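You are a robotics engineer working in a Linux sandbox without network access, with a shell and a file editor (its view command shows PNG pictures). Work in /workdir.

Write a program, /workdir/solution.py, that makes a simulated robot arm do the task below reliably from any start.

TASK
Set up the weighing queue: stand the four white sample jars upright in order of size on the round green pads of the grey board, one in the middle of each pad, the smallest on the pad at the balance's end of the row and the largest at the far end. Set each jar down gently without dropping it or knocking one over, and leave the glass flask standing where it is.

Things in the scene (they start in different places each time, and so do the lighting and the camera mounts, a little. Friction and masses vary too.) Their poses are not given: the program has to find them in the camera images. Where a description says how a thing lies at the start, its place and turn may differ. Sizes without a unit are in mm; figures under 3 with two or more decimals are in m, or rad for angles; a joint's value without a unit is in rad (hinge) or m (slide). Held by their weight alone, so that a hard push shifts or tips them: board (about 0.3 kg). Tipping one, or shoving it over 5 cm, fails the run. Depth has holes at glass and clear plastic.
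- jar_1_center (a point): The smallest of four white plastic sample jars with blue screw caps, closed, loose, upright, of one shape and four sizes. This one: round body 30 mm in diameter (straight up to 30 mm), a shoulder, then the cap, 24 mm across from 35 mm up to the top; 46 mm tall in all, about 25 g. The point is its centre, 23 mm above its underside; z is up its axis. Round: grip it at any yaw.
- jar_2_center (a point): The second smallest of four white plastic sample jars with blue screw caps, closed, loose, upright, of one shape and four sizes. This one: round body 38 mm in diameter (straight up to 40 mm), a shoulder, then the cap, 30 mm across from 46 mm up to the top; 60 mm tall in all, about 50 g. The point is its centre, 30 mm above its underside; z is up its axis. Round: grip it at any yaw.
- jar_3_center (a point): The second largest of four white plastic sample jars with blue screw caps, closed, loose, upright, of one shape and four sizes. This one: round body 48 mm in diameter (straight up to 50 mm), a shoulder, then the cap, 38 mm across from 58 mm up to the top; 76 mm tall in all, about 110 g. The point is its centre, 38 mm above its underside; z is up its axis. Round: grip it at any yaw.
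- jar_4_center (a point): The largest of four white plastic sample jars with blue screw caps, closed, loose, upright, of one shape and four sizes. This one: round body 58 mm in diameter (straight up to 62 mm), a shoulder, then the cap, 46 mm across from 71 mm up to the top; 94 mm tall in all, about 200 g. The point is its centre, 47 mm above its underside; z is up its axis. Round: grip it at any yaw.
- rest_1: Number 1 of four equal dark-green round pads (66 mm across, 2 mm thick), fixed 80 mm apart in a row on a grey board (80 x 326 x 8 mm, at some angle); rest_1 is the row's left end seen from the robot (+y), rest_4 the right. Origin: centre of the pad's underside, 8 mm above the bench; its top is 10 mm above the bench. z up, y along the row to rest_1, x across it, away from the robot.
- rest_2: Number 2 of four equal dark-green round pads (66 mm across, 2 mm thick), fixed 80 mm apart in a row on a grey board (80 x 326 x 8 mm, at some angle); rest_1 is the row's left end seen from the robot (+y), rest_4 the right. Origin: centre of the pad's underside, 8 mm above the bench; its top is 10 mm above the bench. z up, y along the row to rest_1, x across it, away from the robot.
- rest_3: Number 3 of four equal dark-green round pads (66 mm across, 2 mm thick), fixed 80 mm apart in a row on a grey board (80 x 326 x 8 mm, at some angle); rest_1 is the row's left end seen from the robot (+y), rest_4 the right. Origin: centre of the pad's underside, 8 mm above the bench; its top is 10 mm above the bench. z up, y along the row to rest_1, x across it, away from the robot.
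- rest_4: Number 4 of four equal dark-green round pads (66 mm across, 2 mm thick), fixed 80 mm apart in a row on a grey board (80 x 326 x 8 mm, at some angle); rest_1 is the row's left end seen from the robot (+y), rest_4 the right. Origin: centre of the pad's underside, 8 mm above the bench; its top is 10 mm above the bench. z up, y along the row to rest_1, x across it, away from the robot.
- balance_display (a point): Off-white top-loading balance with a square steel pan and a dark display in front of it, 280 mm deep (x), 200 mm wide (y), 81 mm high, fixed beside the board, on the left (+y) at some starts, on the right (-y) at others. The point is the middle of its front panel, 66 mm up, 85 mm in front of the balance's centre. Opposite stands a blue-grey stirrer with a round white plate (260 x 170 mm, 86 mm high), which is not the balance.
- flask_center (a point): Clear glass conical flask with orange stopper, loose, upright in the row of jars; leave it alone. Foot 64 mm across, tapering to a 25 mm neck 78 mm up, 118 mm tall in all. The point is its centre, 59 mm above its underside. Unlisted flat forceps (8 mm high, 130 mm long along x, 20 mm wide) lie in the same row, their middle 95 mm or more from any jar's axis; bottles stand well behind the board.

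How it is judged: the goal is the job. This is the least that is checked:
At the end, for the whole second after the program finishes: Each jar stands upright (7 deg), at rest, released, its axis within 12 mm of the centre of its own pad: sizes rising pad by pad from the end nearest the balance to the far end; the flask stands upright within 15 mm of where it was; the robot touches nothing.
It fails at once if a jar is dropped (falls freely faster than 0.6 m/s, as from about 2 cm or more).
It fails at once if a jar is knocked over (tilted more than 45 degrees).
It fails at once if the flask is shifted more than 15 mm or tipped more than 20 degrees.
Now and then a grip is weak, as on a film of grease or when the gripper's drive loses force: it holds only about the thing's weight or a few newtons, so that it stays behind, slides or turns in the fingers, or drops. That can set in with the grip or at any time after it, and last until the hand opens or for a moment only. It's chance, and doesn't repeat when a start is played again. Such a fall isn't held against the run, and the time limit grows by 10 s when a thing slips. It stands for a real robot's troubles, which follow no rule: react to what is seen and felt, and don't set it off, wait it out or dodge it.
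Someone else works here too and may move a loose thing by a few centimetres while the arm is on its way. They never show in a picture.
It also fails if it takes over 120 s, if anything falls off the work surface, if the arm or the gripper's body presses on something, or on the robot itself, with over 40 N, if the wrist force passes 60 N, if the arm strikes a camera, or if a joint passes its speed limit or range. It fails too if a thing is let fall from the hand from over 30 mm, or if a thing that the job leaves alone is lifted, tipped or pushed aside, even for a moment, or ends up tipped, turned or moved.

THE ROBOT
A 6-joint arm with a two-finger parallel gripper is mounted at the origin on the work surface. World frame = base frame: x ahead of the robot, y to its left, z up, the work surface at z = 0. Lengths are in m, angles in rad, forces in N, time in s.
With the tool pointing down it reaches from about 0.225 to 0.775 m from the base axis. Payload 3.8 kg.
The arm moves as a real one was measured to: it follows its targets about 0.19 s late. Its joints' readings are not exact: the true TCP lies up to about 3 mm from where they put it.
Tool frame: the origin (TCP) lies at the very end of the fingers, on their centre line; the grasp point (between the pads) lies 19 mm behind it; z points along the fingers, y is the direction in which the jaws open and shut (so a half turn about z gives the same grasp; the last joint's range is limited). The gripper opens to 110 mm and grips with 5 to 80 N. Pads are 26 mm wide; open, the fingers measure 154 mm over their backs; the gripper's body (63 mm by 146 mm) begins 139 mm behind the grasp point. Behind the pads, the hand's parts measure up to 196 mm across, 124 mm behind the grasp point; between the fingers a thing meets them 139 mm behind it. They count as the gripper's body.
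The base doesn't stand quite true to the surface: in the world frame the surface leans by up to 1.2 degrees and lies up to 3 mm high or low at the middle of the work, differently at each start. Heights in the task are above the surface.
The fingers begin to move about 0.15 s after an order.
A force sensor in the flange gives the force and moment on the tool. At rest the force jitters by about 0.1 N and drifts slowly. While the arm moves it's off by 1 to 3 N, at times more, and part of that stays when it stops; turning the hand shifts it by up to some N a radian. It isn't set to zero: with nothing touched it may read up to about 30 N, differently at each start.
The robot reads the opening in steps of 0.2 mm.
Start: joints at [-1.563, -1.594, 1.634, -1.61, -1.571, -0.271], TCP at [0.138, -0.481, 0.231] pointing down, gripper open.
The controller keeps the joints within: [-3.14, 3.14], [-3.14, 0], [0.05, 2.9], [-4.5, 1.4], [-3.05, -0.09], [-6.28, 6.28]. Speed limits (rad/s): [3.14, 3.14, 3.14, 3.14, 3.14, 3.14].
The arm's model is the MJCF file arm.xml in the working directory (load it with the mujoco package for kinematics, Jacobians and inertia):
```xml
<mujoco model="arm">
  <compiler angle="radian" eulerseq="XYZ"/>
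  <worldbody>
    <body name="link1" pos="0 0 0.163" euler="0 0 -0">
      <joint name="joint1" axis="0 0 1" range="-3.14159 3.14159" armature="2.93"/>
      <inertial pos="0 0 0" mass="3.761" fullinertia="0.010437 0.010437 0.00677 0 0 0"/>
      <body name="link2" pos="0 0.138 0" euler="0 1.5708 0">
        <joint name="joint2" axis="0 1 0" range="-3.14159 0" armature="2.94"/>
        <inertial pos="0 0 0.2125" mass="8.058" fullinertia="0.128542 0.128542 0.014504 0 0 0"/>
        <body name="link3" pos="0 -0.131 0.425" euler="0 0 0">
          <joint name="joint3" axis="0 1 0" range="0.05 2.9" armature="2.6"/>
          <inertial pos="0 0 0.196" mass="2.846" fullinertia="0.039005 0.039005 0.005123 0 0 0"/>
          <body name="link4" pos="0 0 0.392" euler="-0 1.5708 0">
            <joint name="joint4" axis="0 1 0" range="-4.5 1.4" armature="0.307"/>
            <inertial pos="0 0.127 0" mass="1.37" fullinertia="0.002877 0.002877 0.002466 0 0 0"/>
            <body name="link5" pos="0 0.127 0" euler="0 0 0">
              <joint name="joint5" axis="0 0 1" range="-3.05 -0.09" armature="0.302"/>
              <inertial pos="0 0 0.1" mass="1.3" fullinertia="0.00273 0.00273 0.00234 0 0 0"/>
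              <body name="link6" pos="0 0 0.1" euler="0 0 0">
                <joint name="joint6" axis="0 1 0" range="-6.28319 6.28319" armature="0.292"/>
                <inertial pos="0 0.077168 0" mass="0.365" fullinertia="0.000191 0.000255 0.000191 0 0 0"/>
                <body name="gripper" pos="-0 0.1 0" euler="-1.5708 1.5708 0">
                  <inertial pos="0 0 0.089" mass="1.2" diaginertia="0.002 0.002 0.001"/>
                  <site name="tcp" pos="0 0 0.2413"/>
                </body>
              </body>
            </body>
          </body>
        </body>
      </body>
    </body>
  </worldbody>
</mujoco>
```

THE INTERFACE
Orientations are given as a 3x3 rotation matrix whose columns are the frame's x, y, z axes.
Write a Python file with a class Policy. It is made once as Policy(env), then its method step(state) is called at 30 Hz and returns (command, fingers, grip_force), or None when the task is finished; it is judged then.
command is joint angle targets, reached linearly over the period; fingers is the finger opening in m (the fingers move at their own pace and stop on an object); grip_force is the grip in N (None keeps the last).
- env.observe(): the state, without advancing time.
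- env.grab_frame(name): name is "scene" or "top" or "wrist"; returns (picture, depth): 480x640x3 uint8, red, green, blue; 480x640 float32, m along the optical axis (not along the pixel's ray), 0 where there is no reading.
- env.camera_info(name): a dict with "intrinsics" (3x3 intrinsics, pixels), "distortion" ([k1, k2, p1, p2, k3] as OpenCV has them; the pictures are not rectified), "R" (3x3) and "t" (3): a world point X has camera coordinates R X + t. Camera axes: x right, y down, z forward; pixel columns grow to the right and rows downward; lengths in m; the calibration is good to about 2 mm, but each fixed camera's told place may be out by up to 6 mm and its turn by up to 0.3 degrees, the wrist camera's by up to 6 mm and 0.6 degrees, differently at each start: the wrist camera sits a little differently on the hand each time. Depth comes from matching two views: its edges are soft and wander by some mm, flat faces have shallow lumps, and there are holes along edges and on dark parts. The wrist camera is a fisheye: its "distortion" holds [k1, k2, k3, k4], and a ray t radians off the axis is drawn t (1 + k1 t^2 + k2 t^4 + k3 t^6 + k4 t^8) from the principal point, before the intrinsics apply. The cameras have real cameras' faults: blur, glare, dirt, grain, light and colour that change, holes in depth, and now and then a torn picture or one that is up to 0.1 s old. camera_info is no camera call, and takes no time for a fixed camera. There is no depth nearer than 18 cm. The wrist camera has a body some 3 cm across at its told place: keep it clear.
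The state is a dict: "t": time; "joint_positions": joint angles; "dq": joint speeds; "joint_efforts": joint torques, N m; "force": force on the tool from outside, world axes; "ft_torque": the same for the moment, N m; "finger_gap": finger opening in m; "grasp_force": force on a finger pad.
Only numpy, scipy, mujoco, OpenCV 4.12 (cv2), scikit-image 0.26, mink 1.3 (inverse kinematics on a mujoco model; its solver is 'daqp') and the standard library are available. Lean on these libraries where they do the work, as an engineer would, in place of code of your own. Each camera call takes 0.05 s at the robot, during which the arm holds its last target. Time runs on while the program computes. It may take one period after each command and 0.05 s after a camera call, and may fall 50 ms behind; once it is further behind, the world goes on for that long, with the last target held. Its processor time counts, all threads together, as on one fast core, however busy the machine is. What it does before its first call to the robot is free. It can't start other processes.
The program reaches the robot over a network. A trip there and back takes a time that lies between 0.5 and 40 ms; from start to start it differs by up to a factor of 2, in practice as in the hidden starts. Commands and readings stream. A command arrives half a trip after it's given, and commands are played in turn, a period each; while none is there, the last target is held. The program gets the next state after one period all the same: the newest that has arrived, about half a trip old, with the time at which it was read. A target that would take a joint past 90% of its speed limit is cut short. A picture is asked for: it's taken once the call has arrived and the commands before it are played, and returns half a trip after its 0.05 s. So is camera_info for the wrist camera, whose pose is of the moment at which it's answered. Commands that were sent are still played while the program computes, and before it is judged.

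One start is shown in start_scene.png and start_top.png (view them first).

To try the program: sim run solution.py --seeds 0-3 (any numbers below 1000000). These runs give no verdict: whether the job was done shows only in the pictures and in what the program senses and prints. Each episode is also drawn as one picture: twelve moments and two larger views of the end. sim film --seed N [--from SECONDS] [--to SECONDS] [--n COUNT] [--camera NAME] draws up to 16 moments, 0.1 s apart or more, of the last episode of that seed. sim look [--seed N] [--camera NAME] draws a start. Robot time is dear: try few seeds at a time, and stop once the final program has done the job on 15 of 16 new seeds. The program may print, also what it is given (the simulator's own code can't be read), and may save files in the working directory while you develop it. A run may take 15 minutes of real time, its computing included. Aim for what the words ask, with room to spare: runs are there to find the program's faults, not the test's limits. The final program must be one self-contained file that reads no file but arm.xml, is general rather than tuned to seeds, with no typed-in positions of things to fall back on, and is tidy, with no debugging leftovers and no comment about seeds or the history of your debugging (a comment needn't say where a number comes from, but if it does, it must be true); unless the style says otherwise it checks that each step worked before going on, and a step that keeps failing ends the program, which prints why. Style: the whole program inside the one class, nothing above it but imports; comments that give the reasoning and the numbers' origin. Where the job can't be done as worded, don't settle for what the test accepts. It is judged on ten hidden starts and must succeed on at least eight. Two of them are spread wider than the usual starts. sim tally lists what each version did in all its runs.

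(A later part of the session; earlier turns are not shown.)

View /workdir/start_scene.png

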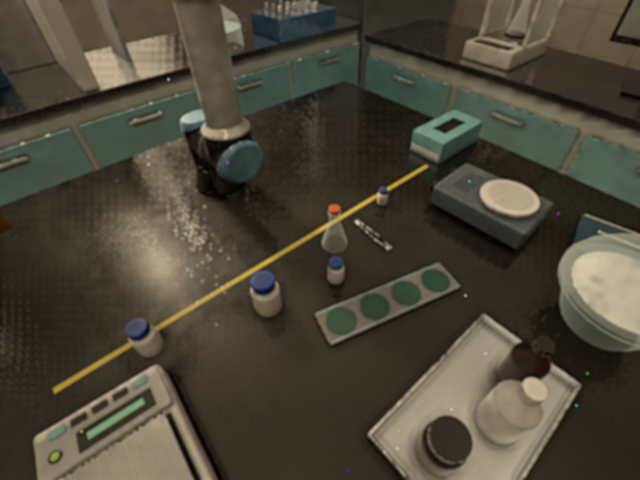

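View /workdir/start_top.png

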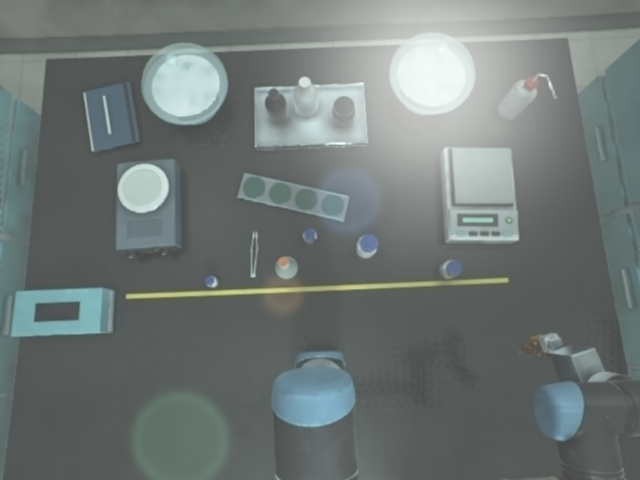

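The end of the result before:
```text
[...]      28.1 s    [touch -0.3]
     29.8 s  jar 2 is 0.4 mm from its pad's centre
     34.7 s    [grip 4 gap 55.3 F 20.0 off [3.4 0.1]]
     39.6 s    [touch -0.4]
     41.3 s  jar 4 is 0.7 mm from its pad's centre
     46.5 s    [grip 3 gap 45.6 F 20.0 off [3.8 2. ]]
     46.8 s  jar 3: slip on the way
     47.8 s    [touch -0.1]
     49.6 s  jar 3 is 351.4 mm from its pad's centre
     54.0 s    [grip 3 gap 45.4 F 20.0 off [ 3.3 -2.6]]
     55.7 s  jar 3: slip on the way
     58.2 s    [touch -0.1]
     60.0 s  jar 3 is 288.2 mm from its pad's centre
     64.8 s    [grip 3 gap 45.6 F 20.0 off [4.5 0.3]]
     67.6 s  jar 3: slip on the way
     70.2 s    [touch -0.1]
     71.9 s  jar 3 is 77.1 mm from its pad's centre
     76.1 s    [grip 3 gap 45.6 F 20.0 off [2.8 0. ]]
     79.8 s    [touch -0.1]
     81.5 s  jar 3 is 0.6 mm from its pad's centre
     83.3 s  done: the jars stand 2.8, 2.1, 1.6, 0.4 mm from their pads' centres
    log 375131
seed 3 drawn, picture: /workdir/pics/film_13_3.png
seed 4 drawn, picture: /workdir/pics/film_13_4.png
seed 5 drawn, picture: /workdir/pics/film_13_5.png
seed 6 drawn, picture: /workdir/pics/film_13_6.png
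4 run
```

```bash
cd /workdir; cat > c.py <<'E'
import pickle,cv2,numpy as np,sys
rows=[]
for n,t0 in [('863710',10),('863710',44),('863710',62),('163596',36),('163596',50),('375131',45),('375131',53),('375131',64)]:
    d=pickle.load(open(f'data/r{n}.pkl','rb'));r=[]
    for t,j,ray,im in [c for c in d['caps'] if c[0]>t0][:10]:
        im=cv2.resize(im[30:,15:135,::-1],None,fx=1.6,fy=1.6);cv2.putText(im,f'{t:.1f} '+('None' if ray is None else '%.3f %.3f'%tuple(ray[:2])),(2,12),0,.45,(0,255,255));r.append(im)
    rows.append(np.hstack(r+[r[0]*0]*(10-len(r))))
cv2.imwrite('v.png',np.vstack(rows))
d=pickle.load(open(f'data/r863710.pkl','rb'));np.set_printoptions(precision=1,suppress=True,linewidth=200)
for s,p,m,o in d['log']:
    if 11.5<s['t']<13.6 or 44.7<s['t']<46.2:print('%.2f'%s['t'],p[:3]*1e3,m[:3]*1e3,s['force'],'%.1f %.1f'%(s['finger_gap']*1e3,s['grasp_force']))
E
python c.py
```

View /workdir/v.png

```text
11.52 [ 507.3 -118.7   28. ] [ 507.3 -118.7   28. ] [-3.2  3.3 -2.6] 69.9 0.0
11.55 [ 507.3 -118.7   28. ] [ 507.2 -118.7   28. ] [-3.1  3.  -2.4] 67.9 0.0
11.58 [ 507.3 -118.7   28. ] [ 507.3 -118.7   28. ] [-3.5  3.1 -2.4] 66.0 0.0
11.62 [ 507.3 -118.7   28. ] [ 507.3 -118.7   28. ] [-3.4  3.1 -2.7] 64.0 0.0
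11.65 [ 507.3 -118.7   28. ] [ 507.3 -118.7   28. ] [-3.3  2.6 -2.7] 62.0 0.0
11.68 [ 507.3 -118.7   28. ] [ 507.3 -118.7   28. ] [-3.4  3.1 -2.4] 60.0 0.0
11.72 [ 507.3 -118.7   28. ] [ 507.3 -118.7   28. ] [-3.3  3.2 -2.6] 57.9 0.2
11.75 [ 507.3 -118.7   28. ] [ 507.2 -118.7   28. ] [-3.8  3.  -2.3] 56.1 11.8
11.78 [ 507.3 -118.7   28. ] [ 507.3 -118.7   28. ] [-3.6  2.8 -2.5] 55.6 20.0
11.82 [ 507.3 -118.7   28. ] [ 507.3 -118.7   28. ] [-3.5  2.8 -2.5] 55.6 20.0
11.85 [ 507.3 -118.7   28. ] [ 507.3 -118.7   28. ] [-3.6  3.1 -2.1] 55.6 20.0
11.88 [ 507.3 -118.7   28. ] [ 507.3 -118.7   28. ] [-3.6  3.2 -2.4] 55.6 20.0
11.92 [ 507.3 -118.7   28. ] [ 507.2 -118.7   28. ] [-3.6  3.1 -2.3] 55.6 20.0
11.95 [ 507.3 -118.7   28. ] [ 507.3 -118.7   28. ] [-3.6  3.2 -2.5] 55.6 20.0
12.05 [ 507.3 -118.7   28.2] [ 507.3 -118.7   28. ] [-3.5  3.  -2.2] 55.6 20.0
12.08 [ 507.3 -118.7   28.8] [ 507.2 -118.7   28. ] [-3.4  3.1 -2.6] 55.6 20.0
12.12 [ 507.3 -118.7   29.7] [ 507.3 -118.7   28. ] [-3.4  3.2 -2.4] 55.6 20.0
12.15 [ 507.3 -118.7   31.2] [ 507.3 -118.7   28. ] [-3.2  2.7 -3.4] 55.6 20.0
12.18 [ 507.3 -118.7   33.3] [ 507.3 -118.7   28.1] [-3.1  2.9 -4.2] 55.6 20.0
12.22 [ 507.3 -118.7   35.7] [ 507.1 -118.6   28.2] [-3.3  3.5 -4.7] 55.6 20.0
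12.25 [ 507.3 -118.7   38.3] [ 507.1 -118.6   28.5] [-2.9  3.6 -5.3] 55.6 20.0
12.28 [ 507.3 -118.7   40.7] [ 507.  -118.6   29.1] [-3.4  3.1 -4.9] 55.6 20.0
12.38 [ 507.3 -118.7   42.8] [ 507.1 -118.6   32.8] [-3.1  2.7 -3.6] 55.6 20.0
12.42 [ 507.3 -118.7   44.3] [ 507.2 -118.6   34.1] [-3.5  2.9 -4.6] 55.6 20.0
12.45 [ 507.3 -118.7   45.2] [ 507.2 -118.6   35.3] [-3.3  2.9 -5.2] 55.6 20.0
12.48 [ 507.3 -118.7   45.8] [ 507.1 -118.6   36.6] [-3.5  3.2 -5.3] 55.6 20.0
12.52 [ 507.3 -118.7   46. ] [ 507.1 -118.6   38. ] [-3.2  3.  -5.1] 55.6 20.0
12.55 [ 507.3 -118.7   46. ] [ 507.1 -118.6   39.5] [-2.9  2.9 -5. ] 55.6 20.0
12.58 [ 507.3 -118.7   46. ] [ 507.2 -118.7   40.9] [-3.1  2.9 -4.7] 55.6 20.0
12.62 [ 507.3 -118.7   46. ] [ 507.2 -118.7   42.1] [-3.2  3.2 -4.1] 55.6 20.0
12.65 [ 507.3 -118.7   46. ] [ 507.2 -118.7   43. ] [-2.8  3.3 -4.1] 55.6 20.0
12.68 [ 507.3 -118.7   46. ] [ 507.3 -118.7   43.8] [-2.7  2.9 -4.6] 55.6 20.0
12.72 [ 507.4 -118.7   46. ] [ 507.2 -118.7   44.3] [-3.6  3.1 -4.3] 55.6 20.0
12.82 [ 507.7 -118.6   46. ] [ 507.2 -118.6   45.3] [-3.   3.1 -4.4] 55.6 20.0
12.85 [ 508.7 -118.4   46. ] [ 507.2 -118.6   45.5] [-3.4  2.8 -4.3] 55.6 20.0
12.88 [ 510.5 -118.1   46. ] [ 507.2 -118.7   45.6] [-3.2  3.  -4.7] 55.6 20.0
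12.92 [ 513.4 -117.5   46. ] [ 507.2 -118.6   45.7] [-3.8  2.6 -4.2] 55.5 17.4
12.95 [ 517.2 -116.8   46. ] [ 507.4 -118.6   45.7] [-3.8  2.7 -4.1] 55.8 14.2
12.98 [ 522. -116.   46.] [ 507.7 -118.6   45.8] [-3.7  2.9 -3.5] 55.6 13.5
13.02 [ 527.3 -115.3   46. ] [ 508.4 -118.4   45.8] [-5.5  3.3 -2.1] 55.2 13.3
13.05 [ 509.7 -118.2   45.9] [ 509.7 -118.2   45.9] [-5.   2.9 -2.9] 55.0 13.3
13.22 [ 509.7 -118.2   45.9] [ 521.3 -116.3   46. ] [-2.8  3.3 -3.7] 55.0 13.3
13.25 [ 509.7 -118.2   45.9] [ 522.9 -116.1   46. ] [-1.2  3.6 -2.7] 55.0 13.3
13.28 [ 509.7 -118.2   45.9] [ 522.8 -116.2   46. ] [ 0.3  4.  -2.5] 55.0 13.3
13.32 [ 509.7 -118.2   45.9] [ 521.1 -116.4   45.9] [-2.2  3.7 -1.6] 55.0 13.3
13.35 [ 509.7 -118.2   45.9] [ 518.8 -116.8   45.9] [-3.5  3.3 -1.6] 55.0 13.3
13.38 [ 509.7 -118.2   45.9] [ 516.6 -117.1   45.9] [-3.7  3.7 -2.1] 55.0 13.3
13.42 [ 509.7 -118.2   45.9] [ 514.9 -117.4   45.9] [-3.4  3.6 -2.5] 55.0 13.3
13.45 [ 509.7 -118.2   45.9] [ 513.5 -117.6   45.9] [-2.9  3.  -2.4] 55.0 13.3
13.48 [ 509.7 -118.2   45.9] [ 512.5 -117.8   46. ] [-3.3  3.2 -2.8] 55.0 13.3
13.52 [ 509.7 -118.2   45.9] [ 511.8 -117.9   46. ] [-2.8  2.8 -2.5] 55.0 13.3
13.55 [ 509.7 -118.2   45.9] [ 511.2 -118.    46. ] [-2.7  2.9 -2.3] 55.0 13.3
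44.73 [483.4 177.6  21. ] [483.5 177.6  21. ] [-2.6  2.3 -2.8] 54.0 0.0
44.77 [483.4 177.6  21. ] [483.4 177.6  21. ] [-2.5  2.1 -2.7] 52.0 0.0
44.80 [483.4 177.6  21. ] [483.4 177.6  21. ] [-2.7  2.2 -2.8] 50.0 0.0
44.83 [483.4 177.6  21. ] [483.5 177.6  21. ] [-2.5  2.2 -2.8] 48.0 0.2
44.87 [483.4 177.6  21. ] [483.4 177.6  21. ] [-3.   2.  -2.5] 46.1 10.8
44.90 [483.4 177.6  21. ] [483.4 177.6  21. ] [-2.6  2.3 -2.7] 45.3 20.0
44.93 [483.4 177.6  21. ] [483.4 177.6  21. ] [-2.9  2.  -2.5] 45.3 20.0
44.97 [483.4 177.6  21. ] [483.4 177.6  21. ] [-2.7  2.2 -2.5] 45.3 20.0
45.00 [483.4 177.6  21. ] [483.4 177.6  21. ] [-2.8  2.3 -2.6] 45.3 20.0
45.03 [483.4 177.6  21. ] [483.5 177.6  21. ] [-2.8  2.4 -2.8] 46.2 8.0
45.07 [483.4 177.6  21. ] [483.4 177.6  21. ] [-2.9  2.1 -2.9] 47.0 3.8
45.17 [483.4 177.6  21.2] [483.4 177.6  21. ] [-2.4  2.1 -2.8] 47.1 2.9
45.20 [483.4 177.6  21.8] [483.4 177.6  21. ] [-3.   2.  -2.9] 47.1 2.9
45.23 [483.4 177.6  22.7] [483.4 177.6  21. ] [-2.8  2.2 -2.6] 47.1 2.9
45.27 [483.4 177.6  24.2] [483.5 177.6  21.1] [-2.5  2.4 -2.9] 47.1 2.9
45.30 [483.4 177.6  26.3] [483.4 177.6  21.1] [-2.4  2.2 -3. ] 47.1 2.9
45.33 [483.4 177.6  28.7] [483.4 177.6  21.2] [-2.6  2.3 -3. ] 47.1 2.9
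45.37 [483.4 177.6  31.3] [483.3 177.6  21.6] [-2.5  2.1 -2.9] 47.1 2.9
45.40 [483.4 177.6  33.7] [483.3 177.6  22.3] [-2.4  2.  -3.3] 47.0 2.9
45.51 [483.4 177.6  35.8] [483.4 177.6  26.2] [-2.6  2.2 -3.2] 47.0 2.9
45.54 [483.4 177.6  37.3] [483.4 177.6  27.5] [-2.9  2.2 -2.8] 47.0 2.9
45.58 [483.4 177.6  38.2] [483.4 177.6  28.7] [-2.8  2.1 -3.4] 47.0 2.9
45.61 [483.4 177.6  38.8] [483.5 177.6  29.9] [-3.1  2.2 -3.2] 47.0 2.9
45.64 [483.4 177.6  39. ] [483.4 177.6  31.3] [-2.9  2.1 -3.2] 46.8 2.9
45.67 [483.4 177.6  39. ] [483.4 177.6  32.7] [-3.1  1.5 -2.8] 46.8 2.9
45.71 [483.4 177.6  39. ] [483.5 177.5  34.1] [-3.1  2.5 -2.8] 46.8 2.9
45.74 [483.4 177.6  39. ] [483.4 177.6  35.2] [-2.7  1.8 -2.9] 46.7 2.9
45.77 [483.4 177.6  39. ] [483.5 177.6  36.2] [-3.1  2.2 -2.9] 46.7 2.9
45.81 [483.4 177.6  39. ] [483.5 177.6  36.9] [-3.2  1.9 -2.4] 46.7 2.9
45.84 [483.4 177.6  39. ] [483.5 177.6  37.5] [-3.1  1.7 -3.1] 46.5 2.9
46.01 [483.4 177.6  39. ] [483.5 177.6  38.7] [-3.   2.1 -3.3] 46.5 2.9
46.11 [483.4 177.6  38.6] [483.4 177.6  38.9] [-2.9  2.1 -3.2] 46.5 2.9
46.14 [483.4 177.6  38.2] [483.4 177.6  38.9] [-2.8  1.9 -3.4] 46.5 2.9
46.17 [483.4 177.6  37.8] [483.4 177.6  38.9] [-2.7  2.1 -3.4] 46.5 2.9
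```

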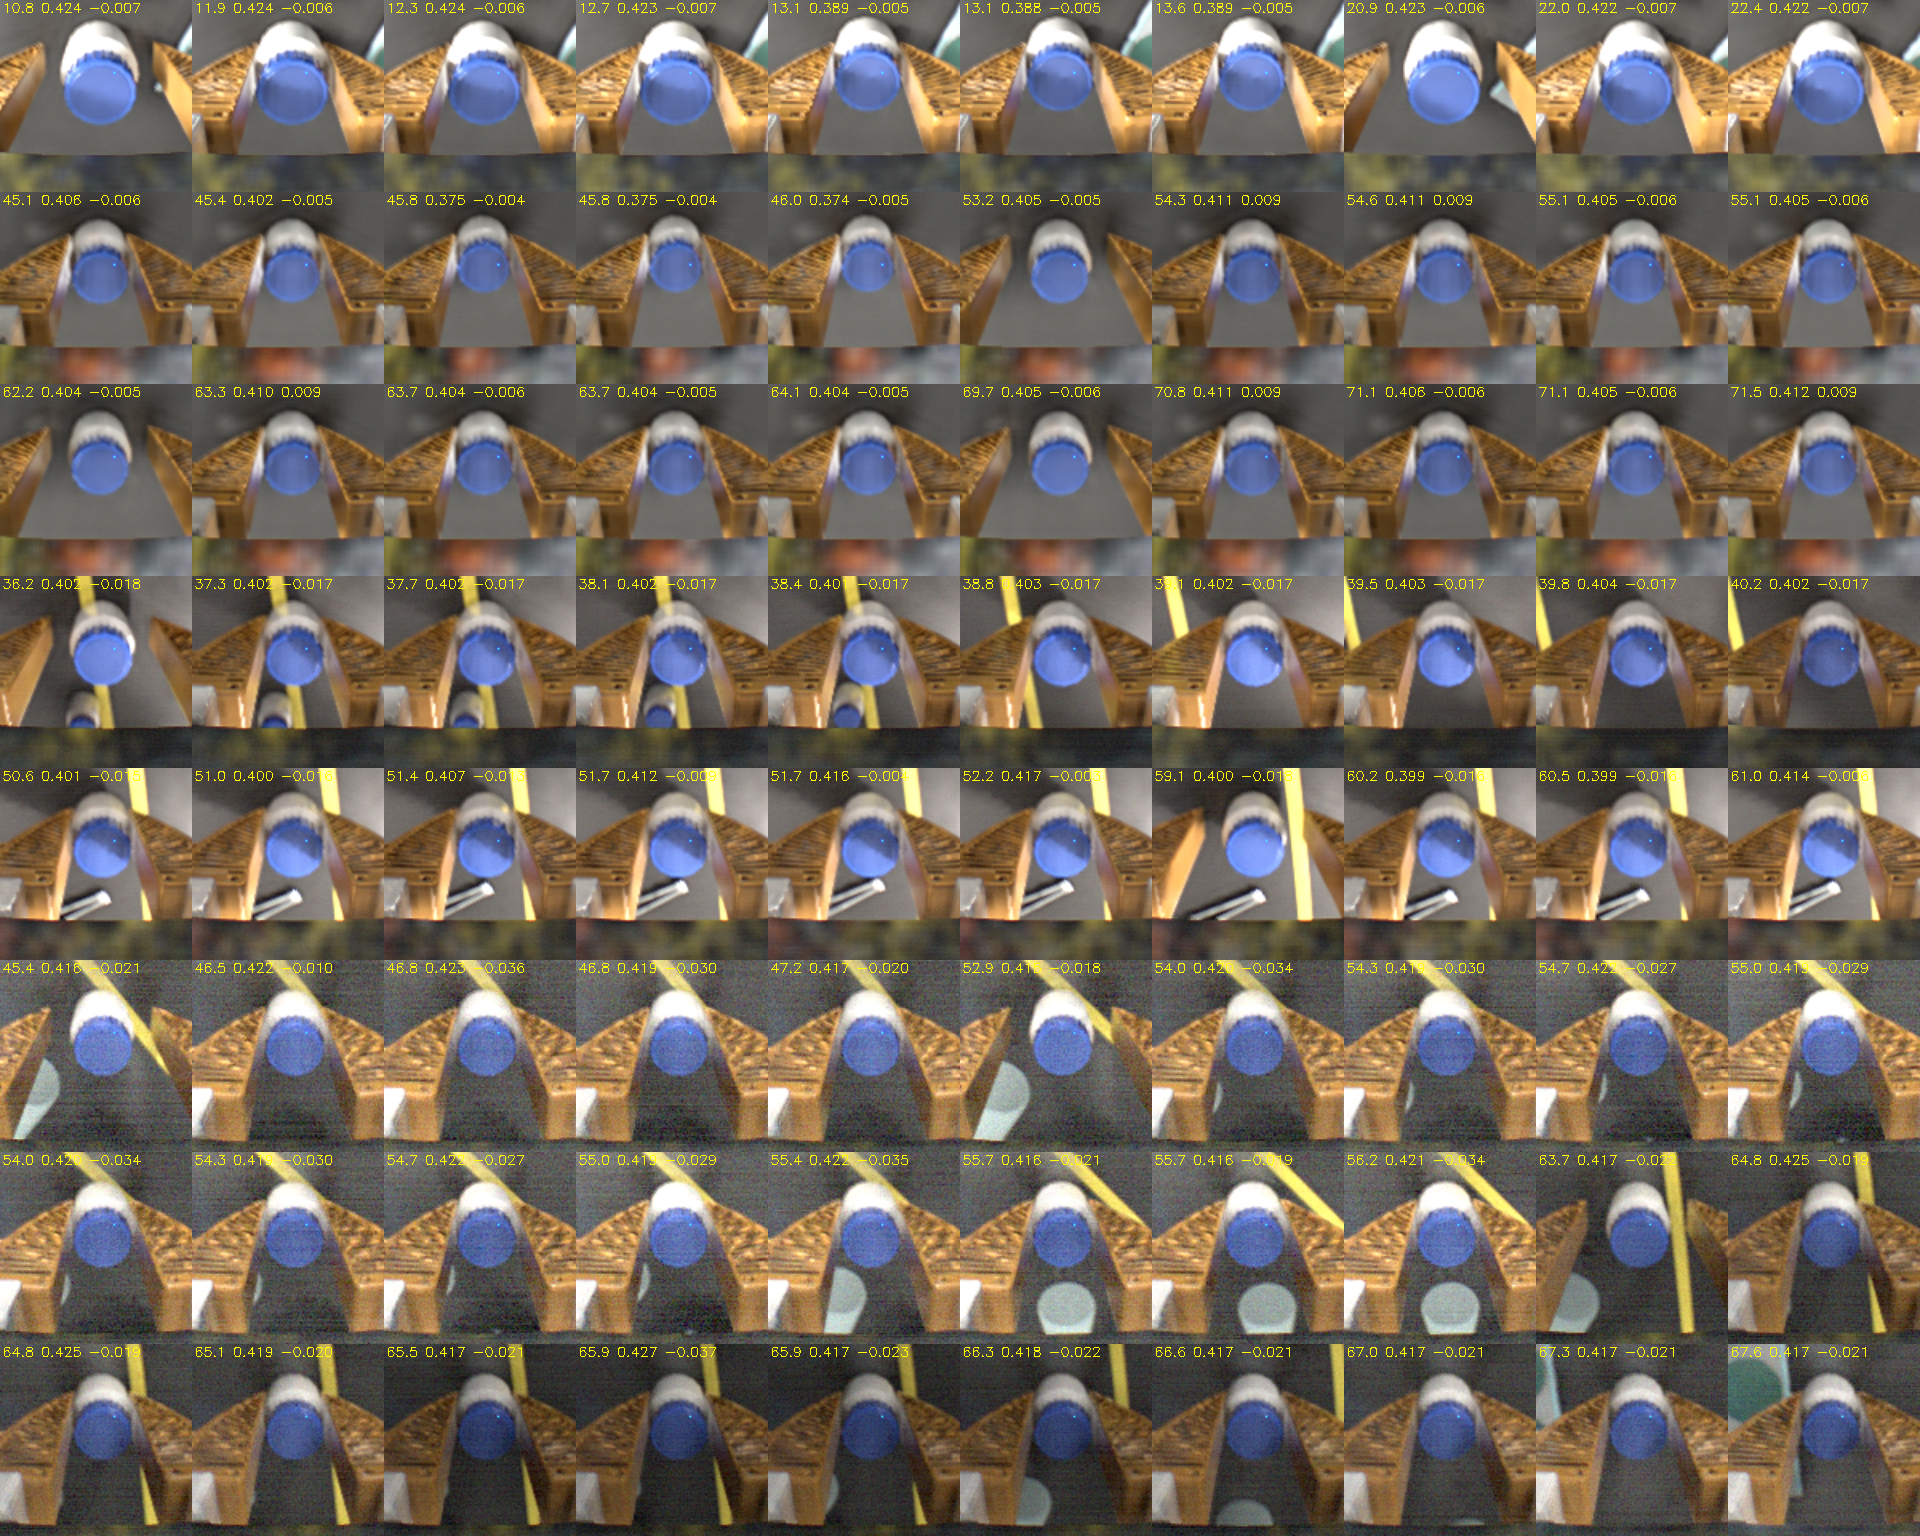

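```bash
cd /workdir; cat > c2.py <<'E'
import pickle,cv2,numpy as np,glob
np.set_printoptions(precision=1,suppress=True,linewidth=250)
def cen(im,size):
    red,green,blue=cv2.split(cv2.GaussianBlur(im.astype(np.float32),(0,0),1.0))
    b=(blue-np.maximum(red,green))/(blue+green+20)
    sm=cv2.blur(b,(int(size),)*2);th=0.55*sm.max()
    k=int(size)|1
    m=cv2.morphologyEx((b>th).astype('u1'),cv2.MORPH_CLOSE,np.ones((3,3)))
    m=cv2.morphologyEx(m,cv2.MORPH_OPEN,cv2.getStructuringElement(cv2.MORPH_ELLIPSE,(k,k)))
    cs,_=cv2.findContours(m,cv2.RETR_EXTERNAL,cv2.CHAIN_APPROX_NONE)
    if not cs:return [np.nan]*4
    M=cv2.moments(max(cs,key=cv2.contourArea));return M['m10']/M['m00'],M['m01']/M['m00'],M['m00']/np.pi/size**2,sm.max()
for f in sorted(glob.glob('data/r*.pkl')):
    d=pickle.load(open(f,'rb'));g=[];last=-9
    for t,j,r,im in d['caps']:
        if t-last>3.5:g.append([])
        last=t;g[-1].append((t,j,*cen(im[35:115,35:115],[10,13.5,17.5,22][j])))
    for a in g:
        a=np.array(a);print(f[5:],a[0,:2],len(a),'ptp',np.ptp(a[:,2:4],axis=0),'area %.2f %.2f blue %.2f'%(a[:,4].min(),a[:,4].max(),a[:,5].min()))
d=pickle.load(open('data/r163596.pkl','rb'))
for s,p,m,o in d['log']:
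    if 28.3<s['t']<29.8 or 53.6<s['t']<54.5:print('%.2f'%s['t'],p[:3]*1e3,m[:3]*1e3,s['force'],'%.1f %.1f'%(s['finger_gap']*1e3,s['grasp_force']))
for f in sorted(glob.glob('data/r*.pkl')):
    L=pickle.load(open(f,'rb'))['log'];F=np.array([l[0]['force'] for l in L]);t=np.array([l[0]['t'] for l in L]);n=np.linalg.norm(F-np.median(F,0),axis=1)
    print(f,[(round(t[i],1),round(n[i])) for i in range(5,len(n)-5) if n[i]>5 and n[i]==n[i-5:i+6].max()])
    print([(round(l[0]['t'],1),round(l[0]['grasp_force'])) for a,l in zip(L,L[1:]) if l[3]==0 and a[0]['grasp_force']>19.9>l[0]['grasp_force']])
E
python c2.py | sed 's/np.float64//g'
```

```text
r163596.pkl [11.  1.] 8 ptp [0.2 0.6] area 0.89 0.95 blue 0.22
r163596.pkl [21.9  3. ] 15 ptp [1.  2.1] area 0.97 1.02 blue 0.23
r163596.pkl [36.2  2. ] 17 ptp [0.6 0.7] area 0.97 1.04 blue 0.22
r163596.pkl [49.5  2. ] 7 ptp [0.3 0.2] area 0.99 1.02 blue 0.22
r163596.pkl [59.1  2. ] 6 ptp [0.6 0.4] area 0.99 1.01 blue 0.22
r163596.pkl [68.  2.] 6 ptp [0.4 0.5] area 0.99 1.00 blue 0.22
r163596.pkl [76.9  2. ] 6 ptp [0.6 0.4] area 0.99 1.01 blue 0.22
r348305.pkl [10.9  1. ] 10 ptp [0.3 0.4] area 0.85 0.91 blue 0.22
r348305.pkl [22.2  0. ] 11 ptp [0.6 0.9] area 0.81 0.92 blue 0.21
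r348305.pkl [34.2  3. ] 12 ptp [0.4 0.5] area 0.99 1.02 blue 0.23
r348305.pkl [46.7  2. ] 17 ptp [0.6 0.4] area 0.91 0.96 blue 0.23
r348305.pkl [60.8  3. ] 6 ptp [0.2 0.2] area 0.99 1.01 blue 0.24
r375131.pkl [10.9  0. ] 9 ptp [0.4 1. ] area 0.75 0.92 blue 0.21
r375131.pkl [22.1  1. ] 11 ptp [0.4 0.7] area 0.86 0.94 blue 0.21
r375131.pkl [33.6  3. ] 11 ptp [0.8 0.3] area 1.01 1.05 blue 0.22
r375131.pkl [45.4  2. ] 5 ptp [0.2 0.2] area 1.01 1.03 blue 0.21
r375131.pkl [52.9  2. ] 9 ptp [0.2 0.5] area 1.01 1.03 blue 0.21
r375131.pkl [63.7  2. ] 13 ptp [0.4 0.4] area 0.99 1.01 blue 0.22
r375131.pkl [75.  2.] 7 ptp [0.2 0.3] area 0.95 1.03 blue 0.22
r863710.pkl [10.8  3. ] 7 ptp [0.8 6.9] area 0.81 0.98 blue 0.20
r863710.pkl [20.9  3. ] 8 ptp [0.3 0.4] area 0.97 1.00 blue 0.20
r863710.pkl [31.6  0. ] 11 ptp [0.4 0.5] area 0.84 0.92 blue 0.19
r863710.pkl [44.  2.] 6 ptp [0.5 5.8] area 0.79 0.95 blue 0.21
r863710.pkl [53.2  2. ] 6 ptp [0.1 0.3] area 0.92 0.95 blue 0.21
r863710.pkl [62.2  2. ] 5 ptp [0.1 0.2] area 0.93 0.96 blue 0.21
r863710.pkl [69.7  2. ] 5 ptp [0.2 0.3] area 0.93 0.95 blue 0.22
r863710.pkl [77.1  2. ] 5 ptp [0.3 0.3] area 0.93 0.96 blue 0.21
28.33 [626.1 -74.   45.8] [626.  -74.   45.8] [ 2.6 -8.8 -3.6] 55.3 20.0
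28.37 [626.1 -74.   45.5] [626.  -74.   45.8] [ 2.6 -8.7 -3.3] 55.3 20.0
28.40 [626.1 -74.   45. ] [626.  -74.   45.8] [ 3.  -8.9 -3.9] 55.3 20.0
28.43 [626.1 -74.   44.4] [626.  -73.9  45.8] [ 3.  -8.4 -3.2] 55.3 20.0
28.47 [626.1 -74.   43.6] [626.  -74.   45.8] [ 2.5 -8.7 -3.6] 55.3 20.0
28.50 [626.1 -74.   43. ] [626.  -74.   45.7] [ 2.8 -8.5 -3.2] 55.3 20.0
28.53 [626.1 -74.   42.5] [626.1 -73.9  45.5] [ 2.4 -9.  -3.2] 55.3 20.0
28.57 [626.1 -74.   42.2] [626.  -74.   45.2] [ 2.7 -8.3 -3.1] 55.3 20.0
28.60 [626.1 -74.   42. ] [626.1 -74.   44.8] [ 2.4 -8.3 -3.4] 55.3 20.0
28.63 [626.1 -74.   42. ] [626.1 -73.9  44.3] [ 2.6 -8.3 -3.3] 55.3 20.0
28.67 [626.1 -74.   42. ] [626.  -73.9  43.9] [ 2.2 -8.4 -3.3] 55.3 20.0
28.70 [626.1 -74.   42. ] [626.  -74.   43.4] [ 2.3 -8.5 -3. ] 55.3 20.0
28.73 [626.1 -74.   42. ] [626.  -73.9  43. ] [ 2.3 -8.9 -3.3] 55.3 20.0
28.77 [626.1 -74.   42. ] [626.  -74.   42.6] [ 2.3 -8.9 -3.3] 55.3 20.0
28.80 [626.1 -74.   42. ] [626.  -73.9  42.4] [ 2.6 -8.8 -3.5] 55.3 20.0
28.83 [626.1 -74.   41.8] [626.  -73.9  42.3] [ 2.6 -8.7 -3.8] 55.3 20.0
28.87 [626.1 -74.   41.5] [626.  -73.9  42.2] [ 2.8 -8.9 -3.1] 55.3 20.0
28.90 [626.1 -74.   41.3] [626.  -74.   42.1] [ 2.4 -9.  -3.3] 55.3 20.0
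28.93 [626.1 -74.   41.1] [626. -74.  42.] [ 2.4 -8.8 -2.9] 55.3 20.0
28.97 [626.1 -74.   40.8] [626.  -74.   41.9] [ 2.7 -8.7 -3.2] 55.3 20.0
29.00 [626.1 -74.   40.6] [626.  -73.9  41.7] [ 2.4 -8.8 -3.4] 55.3 20.0
29.03 [626.1 -74.   40.4] [626.  -74.   41.6] [ 2.6 -8.8 -2.9] 55.3 20.0
29.07 [626.1 -74.   40.1] [626.1 -74.   41.5] [ 3.1 -9.  -3.5] 55.3 20.0
29.10 [626.1 -74.   39.9] [626.  -74.   41.2] [ 2.8 -8.7 -3.6] 55.3 20.0
29.13 [626.1 -74.   39.7] [626.  -73.9  41. ] [ 2.8 -9.  -3.1] 55.3 20.0
29.17 [626.1 -74.   40.9] [626.1 -74.   40.9] [ 1.6 -8.6  0.7] 55.3 20.0
29.20 [626.1 -74.   40.9] [626.1 -74.   40.8] [ 1.5 -8.8  2.4] 55.3 20.0
29.23 [626.1 -74.   40.9] [626.2 -74.   40.7] [ 0.7 -8.2  4.2] 55.3 20.0
29.27 [626.1 -74.   40.9] [626.3 -74.   40.8] [ 1.2 -8.4  4.1] 55.3 20.0
29.30 [626.1 -74.   40.9] [626.3 -74.   40.8] [ 1.3 -8.6  2.6] 55.3 20.0
29.33 [626.1 -74.   40.9] [626.3 -74.   40.9] [ 1.8 -8.5  1.2] 55.3 20.0
29.37 [626.1 -74.   40.9] [626.3 -74.1  40.9] [ 2.5 -8.3  0.4] 55.3 20.0
29.40 [626.1 -74.   40.9] [626.2 -74.   40.9] [ 2.8 -8.9 -0.3] 55.3 20.0
29.43 [626.1 -74.   40.9] [626.3 -74.   40.9] [ 2.8 -8.7 -0.7] 55.3 20.0
29.47 [626.1 -74.   40.9] [626.2 -74.   40.9] [ 3.  -8.9 -1.6] 55.3 20.0
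29.50 [626.1 -74.   40.9] [626.2 -74.   40.9] [ 3.1 -9.  -1.4] 56.4 7.4
29.53 [626.1 -74.   40.9] [626.2 -74.   40.9] [ 3.1 -8.8 -1.6] 57.8 0.5
29.57 [626.1 -74.   40.9] [626.2 -74.   40.9] [ 2.7 -9.  -1.4] 59.4 0.0
29.60 [626.1 -74.   40.9] [626.1 -74.   40.9] [ 2.7 -9.1 -1.4] 61.1 0.0
29.63 [626.1 -74.   40.9] [626.1 -74.   40.9] [ 2.7 -8.9 -1.5] 62.9 0.0
29.67 [626.1 -74.   40.9] [626.2 -74.   40.9] [ 2.5 -8.7 -1.4] 64.8 0.0
29.70 [626.1 -74.   40.9] [626.1 -74.   40.9] [ 2.6 -8.6 -1.5] 66.6 0.0
29.73 [626.1 -74.   40.9] [626.1 -74.   40.9] [ 2.8 -9.2 -1.2] 68.6 0.0
29.77 [626.1 -74.   40.9] [626.1 -74.   40.9] [ 2.7 -8.8 -1.9] 70.4 0.0
53.61 [408.7  38.2  23.7] [408.6  38.3  26.4] [ 2.7 -8.6 -2.4] 45.3 20.0
53.64 [408.7  38.2  23.3] [408.7  38.2  26. ] [ 2.7 -8.7 -2.4] 45.3 20.0
53.67 [408.7  38.2  22.9] [408.6  38.2  25.6] [ 2.9 -8.9 -2.4] 45.3 20.0
53.71 [408.7  38.2  22.5] [408.6  38.2  25.2] [ 2.7 -8.6 -3.1] 45.3 20.0
53.74 [408.7  38.2  22.1] [408.7  38.2  24.8] [ 2.8 -8.9 -2.6] 45.3 20.0
53.77 [408.7  38.2  21.7] [408.6  38.2  24.4] [ 2.8 -8.8 -2.2] 45.3 20.0
53.81 [408.7  38.2  21.3] [408.6  38.2  23.9] [ 2.9 -8.4 -2.5] 45.3 20.0
53.84 [408.7  38.2  20.9] [408.6  38.2  23.6] [ 3.  -8.7 -2.7] 45.3 20.0
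53.88 [408.7  38.2  20.5] [408.6  38.2  23.2] [ 2.7 -8.7 -2.8] 45.3 20.0
53.91 [408.7  38.2  20.1] [408.6  38.3  22.8] [ 2.6 -8.5 -2.3] 45.3 20.0
53.94 [408.7  38.2  19.7] [408.6  38.3  22.4] [ 2.7 -8.7 -2.7] 45.3 20.0
53.98 [408.7  38.2  19.3] [408.6  38.3  22. ] [ 2.7 -8.9 -2.3] 45.3 20.0
54.01 [408.7  38.2  18.9] [408.6  38.2  21.5] [ 2.5 -9.1 -2.7] 45.3 20.0
54.04 [408.7  38.2  18.5] [408.6  38.2  21.2] [ 2.8 -9.  -2.3] 45.3 20.0
54.08 [408.7  38.2  20.8] [408.6  38.2  20.8] [-0.  -8.5  6.1] 45.3 20.0
54.11 [408.7  38.2  20.8] [408.8  38.2  20.6] [-1.6 -8.2 12.9] 45.3 20.0
54.14 [408.7  38.2  20.8] [409.   38.1  20.5] [-3.2 -8.  17.9] 45.3 20.0
54.17 [408.7  38.2  20.8] [409.2  38.1  20.5] [-2.9 -8.1 18.1] 45.3 20.0
54.21 [408.7  38.2  20.8] [409.2  38.1  20.5] [-1.8 -8.1 14.3] 45.3 20.0
54.24 [408.7  38.2  20.8] [409.1  38.2  20.6] [-0.3 -8.2 10. ] 45.3 20.0
54.27 [408.7  38.2  20.8] [409.1  38.2  20.7] [ 0.5 -8.7  6.7] 45.3 20.0
54.31 [408.7  38.2  20.8] [409.1  38.2  20.8] [ 1.9 -8.4  4.6] 45.3 20.0
54.34 [408.7  38.2  20.8] [409.1  38.2  20.8] [ 2.3 -9.   3.1] 45.3 20.0
54.38 [408.7  38.2  20.8] [409.   38.1  20.8] [ 2.9 -9.1  1.4] 45.3 20.0
54.41 [408.7  38.2  20.8] [409.   38.1  20.9] [ 3.4 -9.1  1. ] 46.4 7.5
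54.44 [408.7  38.2  20.8] [409.   38.2  20.9] [ 3.3 -8.5 -0.7] 47.7 0.9
54.48 [408.7  38.2  20.8] [408.9  38.2  20.8] [ 2.4 -8.8 -1.4] 49.4 0.0
data/r163596.pkl [((7.3), 5), ((16.0), 9), ((29.2), 6), ((42.2), 5), ((44.6), 23), ((54.2), 21), ((63.0), 19), ((71.9), 19), ((80.8), 19)]
[(25.4, 15)]
data/r348305.pkl [((16.4), 9), ((28.4), 9), ((40.6), 7), ((54.7), 8), ((64.6), 8)]
[]
data/r375131.pkl [((2.1), 6), ((2.4), 6), ((2.9), 6), ((3.3), 6), ((3.5), 6), ((5.6), 6), ((5.8), 6), ((16.2), 9), ((28.0), 8), ((39.5), 6), ((47.7), 15), ((55.9), 8), ((58.1), 19), ((67.8), 6), ((70.1), 16), ((79.7), 8), ((83.0), 6)]
[]
data/r863710.pkl [((1.0), 9), ((1.6), 8), ((2.0), 7), ((4.2), 7), ((4.5), 7), ((5.0), 7), ((5.4), 6), ((26.1), 6), ((38.0), 6), ((57.1), 13), ((64.6), 14), ((72.0), 15), ((79.5), 14)]
[(12.9, 17), (45.0, 8)]
```

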